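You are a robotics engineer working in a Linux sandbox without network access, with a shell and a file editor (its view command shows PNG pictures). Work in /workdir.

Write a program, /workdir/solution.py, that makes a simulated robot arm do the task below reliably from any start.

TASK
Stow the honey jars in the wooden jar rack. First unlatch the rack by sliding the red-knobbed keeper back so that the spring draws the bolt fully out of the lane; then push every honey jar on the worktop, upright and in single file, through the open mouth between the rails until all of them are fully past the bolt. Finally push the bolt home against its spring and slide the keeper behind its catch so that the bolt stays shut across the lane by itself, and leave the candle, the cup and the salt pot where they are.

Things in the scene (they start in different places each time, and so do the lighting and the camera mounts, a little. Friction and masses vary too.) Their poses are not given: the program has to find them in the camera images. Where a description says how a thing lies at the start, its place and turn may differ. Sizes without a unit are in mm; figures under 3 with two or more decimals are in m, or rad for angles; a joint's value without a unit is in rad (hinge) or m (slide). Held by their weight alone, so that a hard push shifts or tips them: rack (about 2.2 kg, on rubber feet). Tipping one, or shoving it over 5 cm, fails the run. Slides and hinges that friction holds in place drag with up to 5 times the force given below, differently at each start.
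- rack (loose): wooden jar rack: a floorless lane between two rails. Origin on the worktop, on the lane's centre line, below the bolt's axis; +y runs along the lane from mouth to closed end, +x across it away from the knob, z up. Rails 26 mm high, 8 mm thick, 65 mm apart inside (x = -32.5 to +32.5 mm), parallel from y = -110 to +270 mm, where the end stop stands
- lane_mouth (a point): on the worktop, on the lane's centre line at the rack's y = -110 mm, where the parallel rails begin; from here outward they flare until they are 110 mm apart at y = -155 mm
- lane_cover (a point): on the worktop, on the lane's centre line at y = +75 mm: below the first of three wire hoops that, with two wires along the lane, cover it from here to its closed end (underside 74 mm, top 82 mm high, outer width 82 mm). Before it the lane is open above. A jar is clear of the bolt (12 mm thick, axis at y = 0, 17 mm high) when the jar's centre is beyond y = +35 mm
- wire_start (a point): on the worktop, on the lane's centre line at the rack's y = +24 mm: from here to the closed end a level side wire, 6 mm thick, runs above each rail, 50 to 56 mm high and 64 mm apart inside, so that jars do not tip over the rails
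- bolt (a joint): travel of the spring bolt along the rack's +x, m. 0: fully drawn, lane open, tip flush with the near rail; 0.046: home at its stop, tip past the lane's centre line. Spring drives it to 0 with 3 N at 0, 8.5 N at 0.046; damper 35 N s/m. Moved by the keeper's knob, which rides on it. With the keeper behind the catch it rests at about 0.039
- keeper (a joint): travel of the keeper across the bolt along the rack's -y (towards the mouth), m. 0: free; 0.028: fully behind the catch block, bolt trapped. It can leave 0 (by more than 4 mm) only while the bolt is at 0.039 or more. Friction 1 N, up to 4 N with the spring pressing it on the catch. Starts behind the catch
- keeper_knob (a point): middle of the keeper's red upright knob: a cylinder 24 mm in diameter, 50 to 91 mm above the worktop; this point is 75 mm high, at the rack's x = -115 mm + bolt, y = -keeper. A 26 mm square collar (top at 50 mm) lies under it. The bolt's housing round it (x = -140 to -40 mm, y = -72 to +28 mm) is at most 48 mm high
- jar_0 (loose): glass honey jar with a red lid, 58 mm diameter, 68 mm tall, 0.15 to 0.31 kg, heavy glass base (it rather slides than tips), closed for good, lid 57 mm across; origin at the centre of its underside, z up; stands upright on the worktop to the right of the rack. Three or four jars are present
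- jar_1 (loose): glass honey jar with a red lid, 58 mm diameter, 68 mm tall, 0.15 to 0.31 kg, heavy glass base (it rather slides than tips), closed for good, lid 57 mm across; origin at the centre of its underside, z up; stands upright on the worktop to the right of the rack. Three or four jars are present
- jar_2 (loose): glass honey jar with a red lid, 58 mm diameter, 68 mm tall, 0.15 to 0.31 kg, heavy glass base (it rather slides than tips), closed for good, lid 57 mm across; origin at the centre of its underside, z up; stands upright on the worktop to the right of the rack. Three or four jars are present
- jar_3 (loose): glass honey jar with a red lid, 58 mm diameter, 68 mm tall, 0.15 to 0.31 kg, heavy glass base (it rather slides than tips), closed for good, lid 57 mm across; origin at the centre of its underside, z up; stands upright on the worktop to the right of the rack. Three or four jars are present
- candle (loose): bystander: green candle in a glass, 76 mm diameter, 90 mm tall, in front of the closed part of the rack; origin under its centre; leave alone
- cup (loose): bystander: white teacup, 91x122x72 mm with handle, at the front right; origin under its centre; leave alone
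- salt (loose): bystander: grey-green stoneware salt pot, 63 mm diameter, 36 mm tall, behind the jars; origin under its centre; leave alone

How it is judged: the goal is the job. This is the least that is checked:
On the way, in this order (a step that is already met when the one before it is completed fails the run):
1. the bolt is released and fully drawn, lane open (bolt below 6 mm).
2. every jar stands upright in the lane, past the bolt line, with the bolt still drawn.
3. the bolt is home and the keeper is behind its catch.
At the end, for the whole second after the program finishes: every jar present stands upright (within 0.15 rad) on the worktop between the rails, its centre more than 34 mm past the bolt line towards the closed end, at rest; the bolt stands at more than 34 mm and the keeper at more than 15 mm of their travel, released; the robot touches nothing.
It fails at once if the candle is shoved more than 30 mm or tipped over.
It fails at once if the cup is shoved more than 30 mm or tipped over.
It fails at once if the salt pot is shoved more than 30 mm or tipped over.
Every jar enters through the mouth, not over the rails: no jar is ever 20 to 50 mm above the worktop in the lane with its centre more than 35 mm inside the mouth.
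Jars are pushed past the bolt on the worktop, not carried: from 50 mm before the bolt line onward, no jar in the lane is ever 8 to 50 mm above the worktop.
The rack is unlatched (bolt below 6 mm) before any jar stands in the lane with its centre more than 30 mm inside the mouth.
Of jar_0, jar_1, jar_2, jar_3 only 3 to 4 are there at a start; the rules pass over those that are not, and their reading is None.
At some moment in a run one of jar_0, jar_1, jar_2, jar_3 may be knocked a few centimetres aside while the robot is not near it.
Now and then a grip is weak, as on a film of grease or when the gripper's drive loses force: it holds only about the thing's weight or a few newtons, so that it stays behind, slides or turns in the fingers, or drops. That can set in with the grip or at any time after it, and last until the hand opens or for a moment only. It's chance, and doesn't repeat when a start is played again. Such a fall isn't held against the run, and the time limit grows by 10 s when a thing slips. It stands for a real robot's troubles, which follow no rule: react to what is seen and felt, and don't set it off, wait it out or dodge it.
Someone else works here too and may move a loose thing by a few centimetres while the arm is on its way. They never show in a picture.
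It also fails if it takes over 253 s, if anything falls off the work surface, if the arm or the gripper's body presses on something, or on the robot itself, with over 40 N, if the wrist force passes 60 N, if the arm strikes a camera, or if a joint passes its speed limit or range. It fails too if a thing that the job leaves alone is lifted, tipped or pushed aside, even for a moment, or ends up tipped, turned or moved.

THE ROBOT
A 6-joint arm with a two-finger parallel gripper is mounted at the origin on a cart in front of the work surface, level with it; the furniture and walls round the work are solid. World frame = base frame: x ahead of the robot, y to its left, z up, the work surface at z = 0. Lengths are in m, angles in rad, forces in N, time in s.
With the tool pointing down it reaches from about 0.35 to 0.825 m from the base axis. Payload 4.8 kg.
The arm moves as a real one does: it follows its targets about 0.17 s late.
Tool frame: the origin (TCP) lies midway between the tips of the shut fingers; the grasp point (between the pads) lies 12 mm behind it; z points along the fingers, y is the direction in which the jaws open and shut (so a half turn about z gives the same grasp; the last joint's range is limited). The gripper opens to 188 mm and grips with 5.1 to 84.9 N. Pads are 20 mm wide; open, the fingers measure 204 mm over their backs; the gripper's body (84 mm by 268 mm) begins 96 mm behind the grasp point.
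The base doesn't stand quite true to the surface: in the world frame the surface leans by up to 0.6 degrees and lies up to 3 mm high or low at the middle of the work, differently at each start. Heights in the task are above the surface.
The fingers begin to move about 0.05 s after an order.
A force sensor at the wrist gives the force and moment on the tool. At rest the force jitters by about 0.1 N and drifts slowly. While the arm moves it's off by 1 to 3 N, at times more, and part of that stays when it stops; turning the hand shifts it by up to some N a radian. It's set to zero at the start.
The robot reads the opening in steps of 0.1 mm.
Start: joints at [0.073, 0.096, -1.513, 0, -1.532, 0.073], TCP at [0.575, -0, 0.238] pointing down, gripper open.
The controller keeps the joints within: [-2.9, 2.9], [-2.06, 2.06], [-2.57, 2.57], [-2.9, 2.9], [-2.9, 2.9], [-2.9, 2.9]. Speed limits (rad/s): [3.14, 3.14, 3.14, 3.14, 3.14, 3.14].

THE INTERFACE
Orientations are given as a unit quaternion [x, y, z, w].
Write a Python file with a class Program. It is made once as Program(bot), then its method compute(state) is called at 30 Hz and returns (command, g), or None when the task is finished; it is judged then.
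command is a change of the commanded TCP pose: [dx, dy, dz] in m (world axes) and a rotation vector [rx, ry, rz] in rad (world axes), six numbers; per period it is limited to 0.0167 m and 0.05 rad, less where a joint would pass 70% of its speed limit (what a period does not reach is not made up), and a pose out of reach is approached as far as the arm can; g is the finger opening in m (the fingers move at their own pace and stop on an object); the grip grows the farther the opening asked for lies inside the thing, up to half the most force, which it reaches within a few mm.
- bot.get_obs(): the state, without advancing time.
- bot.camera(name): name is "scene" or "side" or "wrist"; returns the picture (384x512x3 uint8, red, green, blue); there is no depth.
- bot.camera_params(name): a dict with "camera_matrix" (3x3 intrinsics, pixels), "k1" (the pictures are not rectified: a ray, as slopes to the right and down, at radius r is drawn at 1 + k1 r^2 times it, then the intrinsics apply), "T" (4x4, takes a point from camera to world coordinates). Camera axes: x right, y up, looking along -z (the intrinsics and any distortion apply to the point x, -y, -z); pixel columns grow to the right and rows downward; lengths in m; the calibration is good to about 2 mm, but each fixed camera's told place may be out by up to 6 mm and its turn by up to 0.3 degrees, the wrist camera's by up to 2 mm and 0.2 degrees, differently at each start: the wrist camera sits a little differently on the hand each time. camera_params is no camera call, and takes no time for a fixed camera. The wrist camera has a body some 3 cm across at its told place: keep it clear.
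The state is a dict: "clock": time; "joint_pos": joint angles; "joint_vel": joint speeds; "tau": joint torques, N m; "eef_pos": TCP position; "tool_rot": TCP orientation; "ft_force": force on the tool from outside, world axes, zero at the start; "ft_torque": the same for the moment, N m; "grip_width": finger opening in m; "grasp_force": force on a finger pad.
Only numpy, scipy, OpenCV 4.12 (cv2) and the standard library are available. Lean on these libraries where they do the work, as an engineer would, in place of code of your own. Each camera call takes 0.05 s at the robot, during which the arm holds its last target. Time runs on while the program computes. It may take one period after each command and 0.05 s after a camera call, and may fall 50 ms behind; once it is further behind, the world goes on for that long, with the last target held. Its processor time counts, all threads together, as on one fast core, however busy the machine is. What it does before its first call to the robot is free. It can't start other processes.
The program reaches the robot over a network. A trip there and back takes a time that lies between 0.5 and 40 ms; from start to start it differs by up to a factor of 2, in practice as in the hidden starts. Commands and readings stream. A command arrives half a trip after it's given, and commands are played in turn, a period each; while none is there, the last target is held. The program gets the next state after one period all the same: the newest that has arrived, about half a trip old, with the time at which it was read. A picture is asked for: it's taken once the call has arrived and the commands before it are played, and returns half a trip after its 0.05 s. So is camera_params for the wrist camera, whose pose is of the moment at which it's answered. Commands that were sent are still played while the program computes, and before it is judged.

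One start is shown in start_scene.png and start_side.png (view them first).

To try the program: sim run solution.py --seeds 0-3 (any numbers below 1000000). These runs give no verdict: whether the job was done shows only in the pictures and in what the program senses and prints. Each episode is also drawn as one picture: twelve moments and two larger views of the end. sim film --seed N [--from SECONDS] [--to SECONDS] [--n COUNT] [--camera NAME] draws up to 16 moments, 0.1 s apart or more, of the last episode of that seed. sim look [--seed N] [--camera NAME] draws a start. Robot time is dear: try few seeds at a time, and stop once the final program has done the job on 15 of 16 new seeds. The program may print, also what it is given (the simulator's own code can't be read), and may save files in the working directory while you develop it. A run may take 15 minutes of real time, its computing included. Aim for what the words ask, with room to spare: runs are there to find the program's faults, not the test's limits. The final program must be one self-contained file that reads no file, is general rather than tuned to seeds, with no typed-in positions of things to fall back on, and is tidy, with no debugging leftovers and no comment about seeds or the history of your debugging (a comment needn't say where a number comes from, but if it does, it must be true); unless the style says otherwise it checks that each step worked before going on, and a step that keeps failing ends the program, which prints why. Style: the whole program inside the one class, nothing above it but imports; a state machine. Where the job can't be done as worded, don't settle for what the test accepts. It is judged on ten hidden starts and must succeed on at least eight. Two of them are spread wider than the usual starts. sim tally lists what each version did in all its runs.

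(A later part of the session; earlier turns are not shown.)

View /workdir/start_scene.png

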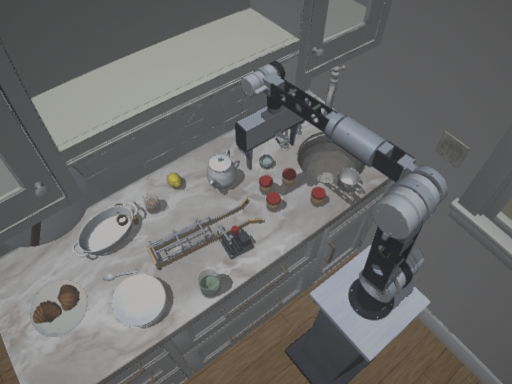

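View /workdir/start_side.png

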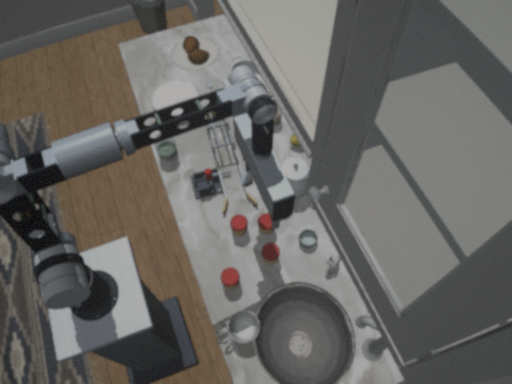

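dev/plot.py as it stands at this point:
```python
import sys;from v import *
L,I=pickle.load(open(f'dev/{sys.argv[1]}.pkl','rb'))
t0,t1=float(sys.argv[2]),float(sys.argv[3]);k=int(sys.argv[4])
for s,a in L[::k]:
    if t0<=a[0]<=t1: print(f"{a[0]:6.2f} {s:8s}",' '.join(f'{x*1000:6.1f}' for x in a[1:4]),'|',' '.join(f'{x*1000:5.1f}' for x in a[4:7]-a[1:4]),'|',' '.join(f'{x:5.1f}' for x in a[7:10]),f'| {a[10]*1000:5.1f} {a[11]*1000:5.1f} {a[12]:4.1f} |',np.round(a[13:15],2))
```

View /workdir/pics/film_5_0.png

```bash
cd /workdir; python3 dev/plot.py run_21516_1382 7 40 6;echo;python3 dev/plot.py run_21516_1382 104 110 10; echo; python3 dev/plot.py run_21516_1382 118 129 6
cat > dev/sh.py <<'E'
import sys;from v import *
L,I=pickle.load(open(f'dev/{sys.argv[1]}.pkl','rb'))
W=[d for d in I if d['cam']=='wrist']
print([(i,round(d['t']),d['state']) for i,d in enumerate(W)])
P=Program(None)
sheet([draw(P,W[int(i)],W[int(i)]['state']=='SURVEY') for i in sys.argv[2:]],'m.png')
E
python3 dev/sh.py run_21516_1382 2 5 6 9 -5 -3
```

View /workdir/m.png

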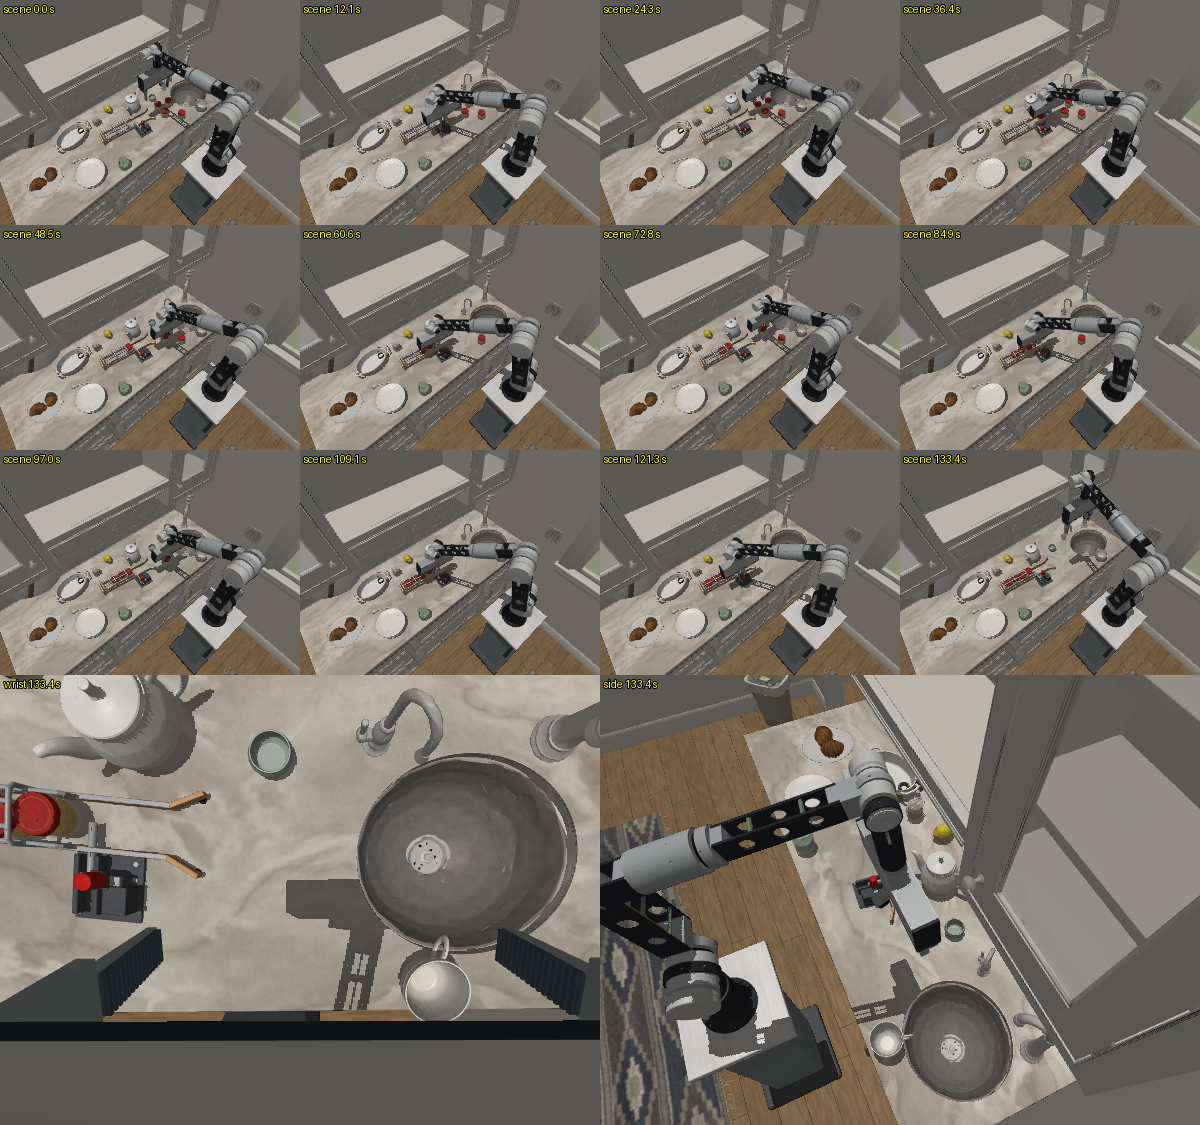

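```text
  7.01 UNLATCH   528.0  175.7  115.0 |   0.5  -0.0   0.0 |  -0.6   0.1  -1.5 |  50.0  50.0  0.0 | [-0.11  0.  ]
  7.33 UNLATCH   526.9  175.5  115.0 |   1.7   0.6  -0.0 |  -0.3   0.2  -1.7 |  50.0  50.0  0.0 | [-0.11  0.  ]
  7.53 UNLATCH   526.6  175.5  115.0 |   1.3   0.6  -0.1 |  -0.2   0.3  -1.7 |  50.0  50.0  0.0 | [-0.11  0.  ]
  7.73 UNLATCH   526.6  175.5  115.0 |   1.1   0.5  -0.0 |  -0.2   0.5  -1.7 |  50.0  50.0  0.0 | [-0.11  0.  ]
  7.93 UNLATCH   526.6  175.5  114.1 |   0.2   0.1   0.4 |  -0.2   0.8  -1.8 |  50.0  50.0  0.0 | [-0.11  0.  ]
  8.13 UNLATCH   526.6  175.5  107.2 |  -1.9  -0.8   6.7 |  -0.6   0.1  -1.4 |  50.0  50.0  0.0 | [-0.11  0.  ]
  8.33 UNLATCH   526.6  175.5   99.3 |  -1.3  -0.5  10.4 |  -0.4  -0.6  -1.0 |  50.0  50.0  0.0 | [-0.11  0.  ]
  8.53 UNLATCH   526.6  175.5   91.5 |  -1.0  -0.4  10.8 |  -0.3   0.7  -1.9 |  50.0  50.0  0.0 | [-0.11  0.  ]
  8.73 UNLATCH   526.6  175.5   83.6 |  -1.3  -0.5   9.5 |   0.2   0.4  -1.2 |  50.0  50.0  0.0 | [-0.11  0.  ]
  8.93 UNLATCH   526.6  175.5   75.8 |  -1.3  -0.5   9.1 |  -1.2   0.2  -1.3 |  50.0  50.0  0.0 | [-0.11  0.  ]
  9.13 UNLATCH   526.6  175.5   67.9 |  -1.3  -0.5   8.9 |  -0.3  -0.0  -1.2 |  50.0  50.0  0.0 | [-0.11  0.  ]
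  9.33 UNLATCH   526.6  175.5   64.0 |  -1.4  -0.5   5.0 |  -0.0   0.2  -1.8 |  50.0  50.0  0.0 | [-0.11  0.  ]
  9.53 UNLATCH   526.6  175.5   64.0 |  -1.4  -0.5   0.6 |  -0.1   0.1  -2.0 |  50.0  50.0  0.0 | [-0.11  0.  ]
  9.73 UNLATCH   526.6  175.5   64.0 |  -1.2  -0.7   0.1 |  -0.4   0.1  -1.7 |  50.0  34.0  0.0 | [-0.11  0.  ]
  9.93 UNLATCH   526.6  175.5   64.0 |  -1.2  -0.7   0.0 |  -0.5   0.0  -1.6 |  35.5  29.3  0.0 | [-0.11  0.  ]
 10.13 UNLATCH   526.6  175.5   64.0 |  -1.2  -0.6  -0.0 |  -0.0   0.8  -2.1 |  28.1  24.5  0.6 | [-0.11  0.  ]
 10.33 UNLATCH   526.7  175.8   64.0 |  -1.0   0.0  -0.0 |  -0.7   5.2  -2.1 |  23.5  19.8 21.5 | [-0.11  0.  ]
 10.53 UNLATCH   526.7  176.0   64.0 |  -1.0  -0.3  -0.0 |  -0.7   5.2  -2.1 |  23.1  19.0 42.4 | [-0.11  0.  ]
 10.73 UNLATCH   526.9  176.3   64.0 |  -1.2  -0.5  -0.0 |  -0.8   5.1  -2.2 |  23.1  19.0 42.4 | [-0.11  0.  ]
 10.93 UNLATCH   528.1  176.1   64.1 |  -2.4  -0.4  -0.2 |  -2.1   4.5   2.9 |  23.1  19.0 42.4 | [-0.11  0.  ]
 11.13 UNLATCH   529.3  176.0   64.6 |  -3.7  -0.4  -0.9 |  -2.7   4.1   7.9 |  23.1  19.0 42.5 | [-0.11  0.  ]
 11.33 UNLATCH   530.5  175.9   65.2 |  -4.9  -0.3  -1.4 |  -3.0   4.0   6.2 |  23.1  19.0 42.5 | [-0.11  0.  ]
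 11.53 UNLATCH   531.7  175.7   65.6 |  -6.1  -0.1  -1.8 |  -3.0   3.9   4.8 |  23.1  19.0 42.5 | [-0.11  0.  ]
 11.73 UNLATCH   532.9  175.6   66.0 |  -7.2  -0.2  -2.1 |  -5.4   3.8   4.3 |  23.1  19.0 42.5 | [-0.11  0.  ]
 11.93 UNLATCH   534.1  175.5   66.4 |  -8.4  -0.5  -2.4 |  -7.7   4.1   4.9 |  23.1  19.0 42.5 | [-0.11  0.  ]
 12.13 UNLATCH   535.1  175.4   66.7 |  -8.7  -0.4  -2.8 |  -8.0   4.4   3.7 |  23.1  19.0 42.5 | [-0.11  0.  ]
 12.33 UNLATCH   535.9  175.3   67.0 |  -8.6  -0.4  -3.0 |  -8.1   5.0   3.1 |  23.1  19.0 42.5 | [-0.11  0.  ]
 12.53 UNLATCH   536.5  175.2   67.2 |  -8.6  -0.4  -3.2 |  -8.2   5.3   2.3 |  23.1  19.0 42.5 | [-0.11  0.  ]
 12.73 UNLATCH   537.1  175.1   67.4 |  -8.8  -0.4  -3.4 |  -8.3   4.8   1.8 |  23.1  19.0 42.5 | [-0.11  0.  ]
 12.93 UNLATCH   537.7  175.1   67.5 |  -9.0  -0.4  -3.5 |  -8.2   4.9   1.4 |  23.1  19.0 42.5 | [-0.11  0.  ]
 13.13 UNLATCH   537.9  175.1   67.5 |  -8.7  -0.4  -3.5 |  -8.2   4.9   1.3 |  23.1  19.0 42.5 | [-0.11  0.  ]
 13.33 UNLATCH   538.1  176.4   67.6 |  -8.6  -1.8  -3.6 |  -8.3   4.9   0.9 |  23.1  19.0 42.5 | [-0.11  0.  ]
 13.53 UNLATCH   538.5  180.4   67.7 |  -8.8  -5.8  -3.6 |  -8.7   4.4   1.1 |  23.1  19.0 42.5 | [-0.11  0.  ]
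 13.73 UNLATCH   538.9  184.3   67.8 |  -8.6  -9.5  -3.8 |  -8.9  -1.0   2.5 |  23.1  19.0 42.5 | [-0.11  0.  ]
 13.93 UNLATCH   539.3  188.3   68.0 |  -8.7 -10.4  -4.0 |  -9.6  -1.3   2.5 |  23.1  19.0 42.5 | [-0.11  0.  ]
 14.13 UNLATCH   539.8  192.3   68.2 |  -8.7 -10.5  -4.2 |  -9.1  -1.0   1.6 |  23.1  19.0 42.5 | [-0.11  0.  ]
 14.33 UNLATCH   540.2  196.3   68.4 |  -8.7 -10.6  -4.3 |  -8.8  -1.2   1.3 |  23.1  19.0 42.5 | [-0.11  0.  ]
 14.53 UNLATCH   540.6  200.2   68.5 |  -8.7 -10.7  -4.3 |  -8.4  -1.3   0.9 |  23.2  19.0 42.5 | [-0.11  0.  ]
 14.73 UNLATCH   541.0  203.7   68.5 |  -8.6 -10.2  -4.3 |  -8.7  -1.4   0.4 |  23.2  19.0 42.5 | [-0.11  0.  ]
 14.93 UNLATCH   541.3  206.1   68.5 |  -8.5  -9.1  -4.3 |  -8.4  -1.4   0.2 |  23.2  19.0 42.5 | [-0.11  0.  ]
 15.13 UNLATCH   541.4  207.6   68.6 |  -8.4  -8.0  -4.4 |  -9.1  -1.1   0.4 |  23.2  19.0 42.5 | [-0.11  0.  ]
 15.33 UNLATCH   541.5  208.5   68.6 |  -8.3  -7.3  -4.4 |  -8.7  -1.2   0.1 |  23.2  19.0 42.5 | [-0.11  0.  ]
 15.53 UNLATCH   541.6  209.1   68.6 |  -8.3  -6.9  -4.4 |  -8.7  -1.4  -0.0 |  23.2  19.0 42.5 | [-0.11  0.  ]
 15.73 UNLATCH   541.7  209.7   68.7 |  -8.3  -6.9  -4.4 |  -8.3  -1.5   0.1 |  23.2  19.0 42.5 | [-0.11  0.  ]
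 15.93 UNLATCH   541.7  210.2   68.7 |  -8.4  -7.3  -4.5 |  -8.5  -2.9   0.5 |  23.2  19.0 42.5 | [-0.11  0.  ]
 16.13 UNLATCH   541.7  210.2   68.7 |  -8.5  -7.3  -4.5 |  -8.8  -3.6   0.7 |  23.2  19.0 42.5 | [-0.11  0.  ]
 16.33 UNLATCH   541.7  210.2   68.7 |  -6.3  -6.6  -4.2 |  -0.6   0.8  -1.9 |  28.4  50.0  0.0 | [-0.11  0.  ]
 16.53 UNLATCH   541.7  210.2   70.0 |  -1.1  -2.9  -3.0 |  -0.3   0.5  -1.6 |  49.5  50.0  0.0 | [-0.11  0.  ]
 16.73 UNLATCH   541.7  210.2   88.0 |  -0.4  -1.1 -19.4 |  -0.1   1.0  -2.0 |  50.0  50.0  0.0 | [-0.11  0.  ]
 16.93 UNLATCH   541.7  210.2  109.9 |  -1.2  -1.0 -26.8 |   0.5  -0.6  -2.3 |  50.0  50.0  0.0 | [-0.11  0.  ]
 17.13 UNLATCH   541.7  210.2  115.0 |  -0.6  -0.6  -9.1 |  -0.5   0.5   0.2 |  50.0  50.0  0.0 | [-0.11  0.  ]
 17.33 UNLATCH   541.7  210.2  115.0 |  -1.0  -0.8  -1.1 |  -0.4   0.1  -1.7 |  50.0  50.0  0.0 | [-0.11  0.  ]
 17.53 SURVEY    541.6  210.1  115.9 |  -1.1  -0.9  -1.2 |  -0.4  -0.1  -2.2 |  50.0 188.0  0.0 | [-0.11  0.  ]
 17.73 SURVEY    536.2  208.3  147.2 |   5.0   1.4 -30.4 |  -0.3   0.4  -3.1 |  76.2 188.0  0.0 | [-0.09  0.02]
 17.93 SURVEY    527.9  205.4  195.4 |   8.8   3.1 -52.4 |  -0.5   1.1  -1.4 | 124.2 188.0  0.0 | [-0.06  0.05]
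 18.13 SURVEY    519.7  202.6  243.7 |   9.3   3.6 -53.9 |  -1.6   0.2  -2.2 | 172.5 188.0  0.0 | [-0.03  0.08]
 18.33 SURVEY    511.8  199.9  289.3 |   6.7   2.5 -51.5 |   0.0   0.1  -0.2 | 187.7 188.0  0.0 | [-0.01  0.1 ]
 18.53 SURVEY    510.0  199.2  300.0 |   1.9   0.8 -16.9 |  -1.4   0.1   0.8 | 188.0 188.0  0.0 | [0.   0.11]
 18.73 SURVEY    510.0  199.2  300.0 |  -0.7   0.8  -1.4 |  -0.9   0.5  -1.3 | 188.0 188.0  0.0 | [0.   0.11]
 19.23 SURVEY    510.0  198.3  300.2 |  -0.3   1.0   0.5 |  -0.4   0.5  -1.6 | 188.0 188.0  0.0 | [0.   0.11]
 19.43 SURVEY    510.0  166.5  306.2 |  -0.0  31.9  -4.6 |  -0.9   1.8  -2.4 | 188.0 188.0  0.0 | [0.   0.11]
 19.63 SURVEY    510.0  117.4  315.4 |   3.3  53.6  -5.8 |  -1.1   1.8  -1.8 | 188.0 188.0  0.0 | [0.   0.11]
 19.83 SURVEY    510.0   68.3  324.6 |   3.7  55.7  -6.0 |  -1.5  -0.2  -2.8 | 188.0 188.0  0.0 | [0.   0.11]
 20.03 SURVEY    510.0   19.1  333.8 |   3.6  55.6  -6.1 |  -0.7   0.1  -1.6 | 188.0 188.0  0.0 | [0.   0.11]
 20.23 SURVEY    510.0  -30.0  343.1 |   1.6  55.1  -9.8 |  -1.7   0.0  -2.5 | 188.0 188.0  0.0 | [0.   0.11]
 20.43 SURVEY    510.0  -79.1  352.3 |   1.0  55.1  -8.3 |  -0.8   0.9  -1.4 | 188.0 188.0  0.0 | [0.   0.11]
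 20.63 SURVEY    510.0 -117.3  359.5 |   0.6  44.4  -4.7 |  -0.3  -0.8  -2.3 | 188.0 188.0  0.0 | [0.   0.11]
 20.83 SURVEY    510.0 -120.0  360.0 |  -1.1   2.2   2.2 |  -1.5  -3.9  -0.9 | 188.0 188.0  0.0 | [0.   0.11]
 21.03 SURVEY    510.0 -120.0  360.0 |   0.2  -0.3   2.0 |  -0.6   0.2  -1.6 | 188.0 188.0  0.0 | [0.   0.11]
 21.62 GRIP_JAR  511.7 -118.2  354.6 |  -1.3  -2.0   5.0 |  -0.5   0.7  -1.6 | 187.1  74.0  0.0 | [-0.    0.11]
 21.82 GRIP_JAR  524.2 -105.3  315.0 | -11.7 -14.6  41.4 |   0.3   0.0   0.8 | 146.0  74.0  0.0 | [-0.03  0.11]
 22.02 GRIP_JAR  538.3  -90.6  270.0 | -15.0 -17.1  51.3 |  -0.4   0.8  -1.5 |  97.7  74.0  0.0 | [-0.05  0.12]
 22.22 GRIP_JAR  552.5  -75.8  225.0 | -15.3 -17.3  52.3 |  -0.4  -0.0  -1.5 |  74.5  74.0  0.0 | [-0.08  0.12]
 22.42 GRIP_JAR  566.6  -61.1  180.0 | -15.3 -17.3  52.3 |  -1.2   0.5  -2.1 |  74.0  74.0  0.0 | [-0.1   0.13]
 22.62 GRIP_JAR  580.8  -46.4  135.0 | -15.2 -17.3  52.3 |  -2.4  -0.2  -0.7 |  74.0  74.0  0.0 | [-0.13  0.13]
 22.82 GRIP_JAR  593.2  -33.4   95.4 | -13.4 -15.6  46.7 |   0.3   1.1  -1.8 |  74.0  74.0  0.0 | [-0.15  0.14]
 23.02 GRIP_JAR  594.9  -31.7   90.0 |  -3.6  -3.6  12.4 |  -1.2   1.4  -2.9 |  74.0  74.0  0.0 | [-0.15  0.14]
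 23.22 GRIP_JAR  594.9  -31.7   90.0 |   0.4   2.2   1.2 |  -0.5   0.1  -1.5 |  74.0  74.0  0.0 | [-0.15  0.14]
 23.53 GRIP_JAR  595.3  -31.9   90.0 |  -0.4   1.2  -1.3 |  -0.5   0.7  -2.0 |  74.0  74.0  0.0 | [-0.15  0.14]
 23.73 GRIP_JAR  596.6  -32.6   90.0 |  -1.9   0.6  -1.8 |  -0.4   0.0  -1.3 |  74.0  74.0  0.0 | [-0.15  0.14]
 23.93 GRIP_JAR  596.6  -32.6   90.0 |  -2.2  -1.0  -2.3 |  -0.3   0.2  -2.0 |  74.0  74.0  0.0 | [-0.15  0.14]
 24.13 GRIP_JAR  596.6  -32.6   90.0 |  -1.8  -1.5  -2.4 |  -0.3   0.4  -1.7 |  74.0  74.0  0.0 | [-0.15  0.14]
 24.33 GRIP_JAR  596.6  -32.6   86.0 |   1.1  -1.5   4.5 |  -0.2  -0.1  -0.8 |  74.0  74.0  0.0 | [-0.15  0.14]
 24.53 GRIP_JAR  596.6  -32.6   78.0 |   2.7  -1.4  11.2 |  -0.5  -0.0  -0.9 |  74.0  74.0  0.0 | [-0.15  0.14]
 24.73 GRIP_JAR  596.6  -32.6   70.0 |   3.6  -1.3  12.7 |  -1.4   0.1  -1.5 |  74.0  74.0  0.0 | [-0.15  0.14]
 24.93 GRIP_JAR  596.6  -32.6   62.0 |   2.4  -0.7  11.4 |  -0.5   0.7  -1.7 |  74.0  74.0  0.0 | [-0.15  0.14]
 25.13 GRIP_JAR  596.6  -32.6   54.0 |   2.0  -0.1  10.9 |  -0.3   0.1  -1.6 |  74.0  74.0  0.0 | [-0.15  0.14]
 25.33 GRIP_JAR  596.6  -32.6   46.0 |   1.9   0.2  10.8 |  -0.9   0.2  -1.5 |  74.0  74.0  0.0 | [-0.15  0.14]
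 25.53 GRIP_JAR  596.6  -32.6   39.0 |   1.8   0.2   9.8 |  -0.3  -0.1  -1.5 |  74.0  74.0  0.0 | [-0.15  0.14]
 25.73 GRIP_JAR  596.6  -32.6   38.0 |   1.6   0.3   3.7 |  -1.0   0.6  -1.2 |  74.0  74.0  0.0 | [-0.15  0.14]
 25.93 GRIP_JAR  596.6  -32.6   38.0 |   1.8   0.3   1.8 |  -0.4   0.2  -1.2 |  74.0  74.0  0.0 | [-0.15  0.14]
 26.13 GRIP_JAR  596.6  -32.6   38.0 |   1.8   0.1   1.7 |  -0.4   0.3  -1.3 |  73.1  66.1  0.0 | [-0.15  0.14]
 26.33 GRIP_JAR  596.6  -32.6   38.0 |   1.8   0.1   1.6 |  -0.3   0.2  -1.2 |  65.1  62.3  0.0 | [-0.15  0.14]
 26.53 GRIP_JAR  596.6  -32.6   38.0 |   1.8   0.1   1.6 |  -0.4   0.2  -1.2 |  61.3  58.5  0.0 | [-0.15  0.14]
 26.73 GRIP_JAR  596.6  -32.6   38.0 |   1.8   0.7   1.6 |  -0.3   0.8  -1.4 |  57.5  56.0  0.2 | [-0.15  0.14]
 26.93 GRIP_JAR  596.6  -32.6   38.0 |   1.8   0.4   1.6 |  -0.2   0.0  -1.4 |  56.3  56.0  9.2 | [-0.15  0.14]
 27.13 LINE_UP   596.4  -31.1   38.0 |   2.0  -1.0   1.6 |  -0.3  -0.1  -1.4 |  56.3  56.0  9.3 | [-0.15  0.14]
 27.33 LINE_UP   596.3  -20.7   37.9 |   2.1 -11.4   1.6 |  -0.3  -0.7   1.0 |  56.3  56.0  9.3 | [-0.14  0.14]
 27.53 LINE_UP   597.1   -8.8   38.0 |   1.5 -19.0   1.5 |   0.1  -2.6   4.5 |  56.3  56.0  9.2 | [-0.14  0.14]
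 27.73 LINE_UP   595.5    3.0   38.2 |   3.7 -15.1   1.4 |  -0.5  -1.6   5.1 |  56.3  56.0  9.2 | [-0.13  0.14]
 27.93 LINE_UP   592.6   14.6   38.6 |   6.4 -15.9   1.1 |  -0.4  -2.7   6.4 |  56.2  56.0  9.1 | [-0.13  0.14]
 28.13 LINE_UP   591.5   26.4   38.9 |   5.2 -16.6   0.8 |   0.2  -1.3   6.4 |  56.2  56.0  9.1 | [-0.12  0.14]
 28.33 LINE_UP   592.5   38.3   39.2 |   2.5 -16.0   0.6 |  -0.3  -1.3   6.8 |  56.2  56.0  9.1 | [-0.11  0.14]
 28.53 LINE_UP   593.7   50.0   39.5 |   0.8 -15.7   0.3 |  -0.6  -2.4   6.1 |  56.2  56.0  9.1 | [-0.11  0.14]
 28.73 LINE_UP   594.1   54.2   39.7 |  -0.1  -7.1   0.3 |  -0.8  -0.9   3.4 |  56.2  56.0  9.1 | [-0.11  0.14]
 28.93 LINE_UP   594.1   54.2   39.7 |   0.4  -0.9   0.3 |  -0.4  -0.5   1.1 |  56.3  56.0  9.2 | [-0.11  0.14]
 29.13 LINE_UP   594.1   54.2   39.7 |   0.6   0.1   0.4 |  -0.6  -0.5  -1.1 |  56.3  74.0  9.2 | [-0.11  0.14]
 29.33 LINE_UP   594.1   54.2   40.1 |   1.2   0.5   0.5 |  -0.4   0.2  -1.4 |  73.2  74.0  0.0 | [-0.11  0.14]
 29.53 LINE_UP   594.1   54.2   55.1 |   1.3   0.2 -14.0 |  -0.6   0.7  -2.2 |  73.9  74.0  0.0 | [-0.11  0.14]
 29.73 LINE_UP   594.1   54.2   78.3 |   0.6  -0.1 -26.6 |  -0.8   0.7  -2.4 |  74.0  74.0  0.0 | [-0.11  0.14]
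 29.93 LINE_UP   594.1   54.2   89.9 |   2.0  -0.2 -14.1 |  -0.2   0.9  -1.4 |  74.0  74.0  0.0 | [-0.11  0.14]
 30.13 LINE_UP   594.1   54.2   90.0 |   2.2  -0.3  -0.2 |  -0.7   0.3  -0.7 |  74.0  74.0  0.0 | [-0.11  0.14]
 30.33 LINE_UP   594.1   54.2   90.0 |   1.7  -0.2   1.2 |  -0.3   0.5  -1.4 |  74.0  74.0  0.0 | [-0.11  0.14]
 30.72 PUSH      591.2   37.6   90.0 |   4.4  17.3   1.9 |  -0.5   0.3  -1.9 |  62.5   0.0  0.0 | [-0.11  0.15]
 30.92 PUSH      586.0    7.8   90.0 |   5.9  37.8   2.0 |   0.2  -0.7  -1.7 |  15.9   0.0  0.0 | [-0.11  0.17]
 31.12 PUSH      585.8    6.9   90.0 |   1.6   4.3   2.3 |  -0.9  -4.5  -2.0 |   0.4   0.0  0.0 | [-0.11  0.17]
 31.32 PUSH      585.8    6.9   90.0 |   0.5   2.8   1.4 |   0.1   0.0  -1.8 |   0.4   0.0  0.0 | [-0.11  0.17]
 31.52 PUSH      585.8    6.9   90.0 |   0.1   0.8   0.3 |  -0.5   0.5  -1.0 |   0.4   0.0  0.0 | [-0.11  0.17]
 31.72 PUSH      585.8    6.9   90.0 |  -0.3  -1.4  -0.7 |  -0.4   0.5  -1.4 |   0.4   0.0  0.0 | [-0.11  0.17]
 31.92 PUSH      585.8    6.9   90.0 |  -0.3  -1.9  -0.8 |  -0.3   0.4  -1.3 |   0.4   0.0  0.0 | [-0.11  0.17]
 32.12 PUSH      585.8    6.9   89.6 |  -0.3  -2.0  -0.4 |  -0.3   0.4  -1.3 |   0.4   0.0  0.0 | [-0.11  0.17]
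 32.32 PUSH      585.8    6.9   83.4 |  -0.3  -2.0   5.8 |  -0.2   0.3  -1.4 |   0.4   0.0  0.0 | [-0.11  0.17]
 32.52 PUSH      585.8    6.9   75.5 |   1.1  -1.2  12.0 |  -0.3   0.4  -0.9 |   0.4   0.0  0.0 | [-0.11  0.17]
 32.72 PUSH      585.8    6.9   67.5 |   0.4  -0.5  10.6 |   0.1   0.5  -0.7 |   0.4   0.0  0.0 | [-0.11  0.17]
 32.92 PUSH      585.8    6.9   59.6 |   0.2  -0.4   9.5 |  -0.4   0.3  -1.4 |   0.4   0.0  0.0 | [-0.11  0.17]
 33.12 PUSH      585.8    6.9   51.7 |   0.1  -0.6   9.2 |   0.0   0.8  -1.2 |   0.4   0.0  0.0 | [-0.11  0.17]
 33.32 PUSH      585.8    6.9   43.8 |   0.1  -0.9   9.2 |   0.1   0.5  -1.3 |   0.4   0.0  0.0 | [-0.11  0.17]
 33.52 PUSH      585.8    6.9   35.8 |   0.1  -0.4   9.1 |  -0.9   0.4  -1.3 |   0.4   0.0  0.0 | [-0.11  0.17]
 33.72 PUSH      585.8    6.9   27.9 |   0.1  -0.3   9.1 |  -0.4   0.5  -1.5 |   0.4   0.0  0.0 | [-0.11  0.17]
 33.92 PUSH      585.8    6.9   21.0 |   0.0  -0.2   8.2 |  -0.1   0.0  -0.5 |   0.4   0.0  0.0 | [-0.11  0.17]
 34.12 PUSH      585.8    6.9   20.0 |  -0.1  -0.2   2.2 |  -0.3   0.3  -1.4 |   0.4   0.0  0.0 | [-0.11  0.17]
 34.32 PUSH      585.8    6.9   20.0 |   0.0  -0.2   0.3 |  -0.3   0.2  -1.6 |   0.4   0.0  0.0 | [-0.11  0.17]
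 34.52 PUSH      586.0    8.4   20.0 |  -0.1  -1.6   0.1 |  -0.2   0.3  -1.3 |   0.4   0.0  0.0 | [-0.11  0.17]
 34.72 PUSH      587.1   18.8   20.0 |  -1.2 -11.0  -0.0 |  -0.2   0.0  -0.9 |   0.4   0.0  0.0 | [-0.11  0.17]
 34.92 PUSH      588.5   30.8   20.0 |  -2.7 -14.2  -1.1 |  -0.6   1.1  -1.7 |   0.4   0.0  0.0 | [-0.11  0.17]
 35.12 PUSH      589.8   42.7   20.0 |  -4.0 -14.3  -2.2 |  -0.3  -1.0  -1.3 |   0.4   0.0  0.3 | [-0.11  0.17]
 35.32 PUSH      591.2   54.6   20.0 |  -2.6 -13.8  -1.0 |  -0.7  -0.4  -1.3 |   0.4   0.0  0.2 | [-0.11  0.17]
 35.52 PUSH      592.5   66.5   20.0 |  -1.9 -13.8  -0.3 |  -0.3  -0.6  -1.6 |   0.4   0.0  0.2 | [-0.11  0.17]
 35.72 PUSH      593.8   78.4   20.0 |  -1.6 -13.8  -0.1 |  -0.6   0.3  -2.0 |   0.4   0.0  0.2 | [-0.11  0.17]
 35.92 PUSH      595.2   90.3   20.0 |  -1.5 -13.9   0.0 |  -0.5  -0.4  -1.5 |   0.4   0.0  0.2 | [-0.11  0.17]
 36.12 PUSH      596.5  102.3   20.0 |  -1.5 -13.9   0.0 |  -0.7  -0.6  -1.5 |   0.4   0.0  0.3 | [-0.11  0.17]
 36.32 PUSH      597.9  114.2   20.0 |  -1.5 -13.9   0.1 |  -0.2  -0.9  -1.6 |   0.4   0.0  0.3 | [-0.11  0.17]
 36.52 PUSH      599.2  126.1   20.0 |  -1.4 -13.9   0.2 |   0.5  -0.6  -1.5 |   0.4   0.0  0.3 | [-0.11  0.17]
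 36.72 PUSH      600.5  138.0   20.0 |  -1.3 -13.9   0.2 |  -0.7  -0.7  -1.0 |   0.4   0.0  0.3 | [-0.11  0.17]
 36.92 PUSH      601.9  149.9   20.0 |  -1.4 -13.9   0.1 |   0.2  -0.1  -1.0 |   0.4   0.0  0.3 | [-0.11  0.17]
 37.12 PUSH      603.2  161.8   20.0 |  -1.2 -13.8   0.1 |  -0.5  -0.8  -0.6 |   0.4   0.0  0.3 | [-0.11  0.17]
 37.32 PUSH      604.6  173.8   20.0 |  -1.0 -13.7   0.1 |  -0.5  -0.9  -0.8 |   0.4   0.0  0.3 | [-0.11  0.17]
 37.52 PUSH      605.9  185.7   20.0 |  -0.8 -13.6   0.2 |  -0.3  -1.1  -1.1 |   0.4   0.0  0.3 | [-0.11  0.17]
 37.72 PUSH      607.2  197.6   20.0 |  -1.3 -13.8   0.0 |  -0.6  -0.9  -0.5 |   0.4   0.0  0.3 | [-0.11  0.17]
 37.92 PUSH      608.4  208.1   20.0 |  -1.3 -12.4   0.0 |  -0.6  -0.8  -0.3 |   0.4   0.0  0.3 | [-0.11  0.17]
 38.12 PUSH      608.6  209.5   20.0 |  -0.4  -3.4   0.0 |  -0.6  -0.3  -0.7 |   0.4   0.0  0.3 | [-0.11  0.17]
 38.32 PUSH      608.6  209.5   20.0 |  -0.1  -0.6   0.0 |  -0.0  -0.5  -0.7 |   0.4   0.0  0.3 | [-0.11  0.17]
 38.52 PUSH      608.2  206.4   20.0 |   0.3   2.7   0.0 |  -0.1  -0.7  -0.8 |   0.4   0.0  0.3 | [-0.11  0.17]
 38.72 PUSH      607.5  199.6   20.0 |   1.1   9.4  -0.0 |   0.2   0.1  -1.5 |   0.4   0.0  0.0 | [-0.11  0.17]
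 38.92 PUSH      607.5  199.6   36.7 |  -0.8   5.7 -17.3 |  -0.5   0.7  -1.6 |   0.4   0.0  0.0 | [-0.11  0.17]
 39.12 PUSH      607.5  199.6   83.3 |  -3.8  -0.1 -52.2 |  -1.6   0.3  -4.5 |   0.4   0.0  0.0 | [-0.11  0.17]
 39.32 PUSH      607.5  199.6  114.2 |  -1.8  -0.5 -40.2 |  -0.7   0.3  -1.9 |   0.4   0.0  0.0 | [-0.11  0.17]
 39.52 SURVEY    604.8  199.5  120.2 |   2.1  -0.2 -12.8 |  -1.0   0.6  -0.4 |   1.4 188.0  0.0 | [-0.1   0.17]
 39.72 SURVEY    585.0  199.3  157.7 |  18.2  -1.5 -39.7 |   1.2  -0.0  -3.1 |  42.4 188.0  0.0 | [-0.08  0.16]
 39.92 SURVEY    562.5  199.0  200.4 |  26.2  -4.9 -49.1 |   0.8  -0.1  -1.5 |  90.8 188.0  0.0 | [-0.06  0.14]

104.09 PUSH      587.8    5.9   25.3 |   0.0   0.1   9.1 |  -0.3   1.0  -1.9 |   0.4   0.0  0.0 | [-0.11  0.17]
104.42 PUSH      587.8    5.9   20.0 |  -0.1   0.1   2.2 |  -0.1   0.5  -1.7 |   0.4   0.0  0.0 | [-0.11  0.17]
104.76 PUSH      587.8    6.1   20.0 |   0.1  -0.2   0.2 |  -0.0   0.2  -1.4 |   0.4   0.0  0.0 | [-0.11  0.17]
105.09 PUSH      589.4   21.7   20.0 |  -1.5 -12.6  -0.2 |  -0.7   0.2  -1.0 |   0.4   0.0  0.0 | [-0.11  0.17]
105.42 PUSH      591.4   41.4   20.0 |  -3.8 -13.6  -2.1 |  -0.1  -0.8  -1.5 |   0.4   0.0  0.2 | [-0.11  0.17]
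105.76 PUSH      593.4   61.2   20.0 |  -2.0 -13.5  -0.5 |  -0.5   0.6  -1.9 |   0.4   0.0  0.2 | [-0.11  0.17]
106.09 PUSH      595.4   80.9   20.0 |  -1.4 -13.5  -0.0 |  -1.1   0.2  -2.2 |   0.4   0.0  0.2 | [-0.11  0.17]
106.42 PUSH      597.4  100.6   20.0 |  -1.4 -13.6   0.1 |  -0.7  -0.2  -2.3 |   0.4   0.0  0.2 | [-0.11  0.17]
106.76 PUSH      599.4  120.3   20.0 |  -1.3 -13.6   0.1 |  -0.5   0.1  -1.3 |   0.4   0.0  0.2 | [-0.11  0.17]
107.09 PUSH      601.4  140.0   20.0 |  -1.3 -13.6   0.1 |   0.0  -0.5  -1.0 |   0.4   0.0  0.2 | [-0.11  0.17]
107.42 PUSH      603.4  159.8   20.0 |  -1.2 -13.5   0.1 |  -0.3  -0.6  -0.7 |   0.4   0.0  0.2 | [-0.11  0.17]
107.76 PUSH      605.5  179.5   20.0 |  -0.7 -13.8   0.2 |  -0.2  -2.2  -0.6 |   0.4   0.0  0.9 | [-0.11  0.17]
108.09 PUSH      607.5  199.2   20.0 |  -1.1 -13.6   0.2 |  -0.3  -2.4   0.3 |   0.4   0.0  1.1 | [-0.11  0.17]
108.42 PUSH      608.5  209.1   20.0 |  -0.3  -4.4   0.2 |  -0.8  -1.5   1.1 |   0.4   0.0  1.1 | [-0.11  0.17]
108.76 PUSH      608.4  209.0   20.0 |   0.1  -0.2   0.1 |  -1.1  -2.4   1.0 |   0.4   0.0  1.2 | [-0.11  0.17]
109.09 PUSH      607.4  199.1   20.2 |   1.2   8.8  -0.4 |   0.1   0.8  -1.2 |   0.4   0.0  0.0 | [-0.11  0.17]
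109.42 PUSH      607.4  199.1   75.4 |  -2.9   0.6 -48.5 |   0.2   0.1  -3.2 |   0.4   0.0  0.0 | [-0.11  0.17]
109.76 SURVEY    607.3  199.1  115.1 |  -1.0   0.0 -20.4 |  -0.6   0.4   0.5 |   0.4 188.0  0.0 | [-0.11  0.17]

118.14 LATCH     491.2  206.1   65.7 |   0.1  -0.0   9.2 |   0.1   0.5  -0.6 |  50.0  50.0  0.0 | [-0.11  0.  ]
118.34 LATCH     491.2  206.1   64.0 |   0.0  -0.0   3.6 |  -0.3   0.6  -1.5 |  50.0  50.0  0.0 | [-0.11  0.  ]
118.54 LATCH     491.2  206.1   64.0 |   0.1  -0.0   1.0 |  -0.2   0.5  -1.5 |  50.0  50.0  0.0 | [-0.11  0.  ]
118.74 LATCH     491.2  206.1   64.0 |   0.1   0.0   0.8 |  -0.2   0.4  -1.5 |  50.0  32.4  0.0 | [-0.11  0.  ]
118.94 LATCH     491.2  206.1   64.0 |   0.1   0.0   0.7 |  -0.2   0.4  -1.4 |  31.8  27.7  0.0 | [-0.11  0.  ]
119.14 LATCH     491.2  206.1   64.0 |   0.1   0.1   0.7 |  -0.4   0.6  -1.6 |  26.4  22.9  0.5 | [-0.11  0.  ]
119.34 LATCH     491.2  206.1   64.0 |   0.2   0.4   0.7 |  -0.6   2.3  -1.6 |  23.1  19.0 42.4 | [-0.11  0.  ]
119.54 LATCH     491.2  206.2   64.0 |   0.2   0.4   0.7 |  -0.6   2.4  -1.7 |  23.1  19.0 42.4 | [-0.11  0.  ]
119.74 LATCH     493.2  206.0   64.0 |  -1.8   0.5   0.7 |  -0.6   2.5  -1.6 |  23.1  19.0 42.4 | [-0.11  0.  ]
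119.94 LATCH     497.2  205.5   64.3 |  -5.7   1.0   0.1 |  -2.0   2.6   8.8 |  23.1  19.0 42.5 | [-0.11  0.  ]
120.14 LATCH     501.1  205.1   65.0 |  -9.0   0.4  -0.5 |  -3.9   2.9   8.7 |  23.1  19.0 42.5 | [-0.11  0.  ]
120.34 LATCH     505.1  204.7   65.6 |  -9.8   0.4  -1.1 |  -4.5   3.2   6.9 |  23.1  19.0 42.5 | [-0.11  0.  ]
120.54 LATCH     509.1  204.3   66.1 | -10.4   0.3  -1.5 |  -5.1   3.1   5.5 |  23.1  19.0 42.5 | [-0.11  0.  ]
120.74 LATCH     513.1  203.9   66.5 | -10.9   0.2  -1.8 |  -5.0   2.9   4.5 |  23.1  19.0 42.5 | [-0.11  0.  ]
120.94 LATCH     517.0  203.4   66.8 | -11.3   0.1  -2.2 |  -5.9   3.2   4.0 |  23.1  19.0 42.5 | [-0.11  0.  ]
121.14 LATCH     521.0  203.0   67.1 | -11.8   0.0  -2.4 |  -6.1   3.0   3.4 |  23.1  19.0 42.5 | [-0.11  0.  ]
121.34 LATCH     525.0  202.6   67.3 | -12.2   0.0  -2.6 |  -6.3   2.7   3.1 |  23.1  19.0 42.5 | [-0.11  0.  ]
121.54 LATCH     529.0  202.2   67.6 | -12.6   0.0  -2.9 |  -6.8   3.2   3.3 |  23.1  19.0 42.5 | [-0.11  0.  ]
121.74 LATCH     533.0  201.7   67.8 | -13.0   0.0  -3.1 |  -7.6   3.3   2.5 |  23.1  19.0 42.5 | [-0.11  0.  ]
121.94 LATCH     536.5  201.4   67.9 | -12.9   0.0  -3.2 |  -8.4   3.0   2.0 |  23.1  19.0 42.5 | [-0.11  0.  ]
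122.14 LATCH     539.0  201.1   68.1 | -12.1  -0.1  -3.3 |  -7.9   2.9   1.7 |  23.1  19.0 42.5 | [-0.11  0.  ]
122.34 LATCH     540.7  200.9   68.2 | -11.2  -0.2  -3.5 |  -8.1   2.5   1.7 |  23.1  19.0 42.5 | [-0.11  0.  ]
122.54 LATCH     541.7  200.8   68.3 | -10.6  -0.3  -3.6 |  -8.3   2.7   1.2 |  23.1  19.0 42.5 | [-0.11  0.  ]
122.74 LATCH     542.4  200.7   68.4 | -10.3  -0.3  -3.7 |  -8.3   2.8   1.0 |  23.1  19.0 42.5 | [-0.11  0.  ]
122.94 LATCH     543.0  200.7   68.5 | -10.2  -0.4  -3.7 |  -8.6   3.0   0.9 |  23.1  19.0 42.5 | [-0.11  0.  ]
123.14 LATCH     543.5  200.6   68.5 | -10.1  -0.4  -3.8 |  -8.6   2.9   0.8 |  23.1  19.0 42.5 | [-0.11  0.  ]
123.34 LATCH     543.5  200.6   68.5 |  -9.7  -0.4  -3.8 |  -8.7   3.3   0.6 |  23.1  19.0 42.5 | [-0.11  0.  ]
123.54 LATCH     543.1  197.3   68.5 |  -9.2   2.9  -3.8 |  -8.8   3.5   0.6 |  23.1  19.0 42.5 | [-0.11  0.  ]
123.74 LATCH     542.7  193.3   68.6 |  -8.1   4.9  -3.9 |  -8.8   3.8   0.9 |  23.1  19.0 42.5 | [-0.11  0.  ]
123.94 LATCH     542.3  189.4   68.7 |  -7.0   5.7  -4.0 |  -8.2   3.5   1.5 |  23.1  19.0 42.5 | [-0.11  0.  ]
124.14 LATCH     541.9  185.4   68.8 |  -7.0   5.6  -4.1 |  -8.2   4.0   1.1 |  23.1  19.0 42.5 | [-0.11  0.  ]
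124.34 LATCH     541.5  181.4   68.9 |  -7.2   5.5  -4.2 |  -7.9   4.2   0.5 |  23.1  19.0 42.5 | [-0.11  0.  ]
124.54 LATCH     541.1  177.7   68.9 |  -7.4   5.1  -4.3 |  -8.2   3.7   0.8 |  23.2  19.0 42.5 | [-0.11  0.  ]
124.74 LATCH     540.8  175.2   68.9 |  -7.7   3.9  -4.3 |  -7.9   3.9   0.1 |  23.2  19.0 42.5 | [-0.11  0.  ]
124.94 LATCH     540.6  173.6   68.9 |  -8.0   2.7  -4.3 |  -7.6   3.5  -0.3 |  23.2  19.0 42.5 | [-0.11  0.  ]
125.14 LATCH     540.5  172.7   68.9 |  -8.1   1.8  -4.3 |  -7.7   3.8   0.1 |  23.2  19.0 42.5 | [-0.11  0.  ]
125.34 LATCH     540.5  172.1   68.9 |  -8.3   2.2  -4.3 |  -7.6   5.7  -0.6 |  23.1  19.0 42.5 | [-0.11  0.  ]
125.54 LATCH     540.4  171.4   68.9 |  -8.5   2.8  -4.3 |  -7.2   6.9  -0.9 |  23.1  19.0 42.5 | [-0.11  0.  ]
125.74 LATCH     540.3  170.8   68.9 |  -8.6   3.4  -4.3 |  -7.4   7.6  -0.8 |  23.1  19.0 42.5 | [-0.11  0.  ]
125.94 LATCH     540.3  170.3   68.9 |  -8.5   3.9  -4.3 |  -7.1   8.4  -1.2 |  23.1  19.0 42.5 | [-0.11  0.  ]
126.14 LATCH     540.2  169.7   68.9 |  -8.4   4.4  -4.3 |  -7.1   9.1  -1.3 |  23.1  19.0 42.5 | [-0.11  0.  ]
126.34 LATCH     540.1  169.1   68.9 |  -8.4   4.2  -4.3 |  -7.0   8.4  -1.1 |  23.1  19.0 42.5 | [-0.11  0.  ]
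126.54 LATCH     540.1  168.9   68.9 |  -8.4   3.7  -4.3 |  -6.8   8.0  -1.2 |  23.1  19.0 42.5 | [-0.11  0.  ]
126.74 LATCH     540.1  168.9   68.9 |  -8.5   3.4  -4.3 |  -6.9   8.0  -1.1 |  23.1  50.0 42.5 | [-0.11  0.  ]
126.94 LATCH     540.1  168.9   68.9 |  -1.0  -1.3  -3.4 |   0.9   0.9  -1.6 |  45.8  50.0  0.0 | [-0.11  0.  ]
127.14 LATCH     540.1  168.9   77.0 |   0.2  -3.3  -9.1 |  -0.5   0.5  -1.2 |  49.9  50.0  0.0 | [-0.11  0.  ]
127.34 LATCH     540.1  168.9   99.6 |  -1.6  -3.9 -25.6 |  -0.3  -0.2  -2.2 |  50.0  50.0  0.0 | [-0.11  0.  ]
127.54 LATCH     540.1  168.9  114.6 |  -0.1  -2.5 -18.2 |  -0.3  -0.2  -1.2 |  50.0  50.0  0.0 | [-0.11  0.  ]
127.74 LATCH     540.1  168.9  115.0 |   0.4  -0.7  -2.2 |  -0.8   0.0  -0.3 |  50.0  50.0  0.0 | [-0.11  0.  ]
127.94 LATCH     540.1  168.9  115.0 |  -0.1  -0.2   0.1 |   0.1   0.5  -1.7 |  50.0  50.0  0.0 | [-0.11  0.  ]
128.14 SURVEY    538.4  170.5  125.7 |   1.7  -1.7 -10.2 |  -0.2   0.5  -1.4 |  55.2 188.0  0.0 | [-0.1   0.01]
128.34 SURVEY    531.0  177.8  171.3 |   8.0  -7.4 -46.2 |   0.3  -0.3  -2.8 | 100.0 188.0  0.0 | [-0.07  0.03]
128.54 SURVEY    523.1  185.4  219.6 |   9.9  -8.1 -53.3 |   0.5   1.0  -1.9 | 148.4 188.0  0.0 | [-0.05  0.06]
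128.74 SURVEY    515.2  193.0  267.8 |   7.1  -9.3 -54.0 |   0.5  -0.4  -1.0 | 186.1 188.0  0.0 | [-0.02  0.09]
128.94 SURVEY    510.1  197.9  299.1 |   4.5  -6.7 -37.2 |   0.1  -0.5  -0.6 | 187.9 188.0  0.0 | [-0.    0.11]
[(0, 2, 'SURVEY'), (1, 5, 'SURVEY'), (2, 7, 'UNLATCH'), (3, 19, 'SURVEY'), (4, 21, 'SURVEY'), (5, 23, 'GRIP_JAR'), (6, 30, 'LINE_UP'), (7, 41, 'SURVEY'), (8, 43, 'SURVEY'), (9, 45, 'GRIP_JAR'), (10, 53, 'LINE_UP'), (11, 63, 'SURVEY'), (12, 66, 'SURVEY'), (13, 68, 'GRIP_JAR'), (14, 76, 'LINE_UP'), (15, 87, 'SURVEY'), (16, 89, 'SURVEY'), (17, 91, 'GRIP_JAR'), (18, 101, 'LINE_UP'), (19, 111, 'SURVEY'), (20, 113, 'SURVEY'), (21, 116, 'LATCH'), (22, 129, 'SURVEY'), (23, 132, 'SURVEY')]
 [] [0.02 0.04 0.  ]
 [[0.5947, -0.0323], [0.5683, -0.1213]] [0.02 0.04 0.  ]
 [[0.5907, 0.0537], [0.5691, -0.1236]] [0.02 0.04 0.  ]
 [[0.5092, -0.0287], [0.5686, -0.121]] [0.02 0.04 0.  ]
[ 0.6069  0.1933 -0.1056] 0.62 latch [-0.8846 -0.0559] [[0.6165, 0.2425], [0.6255, 0.4138], [0.6135, 0.3003], [0.6293, 0.3561]] [0.06 0.1  0.11]
 [[0.6167, 0.2429], [0.6137, 0.3008], [0.6297, 0.3573]] [0.04 0.04 0.  ]
```

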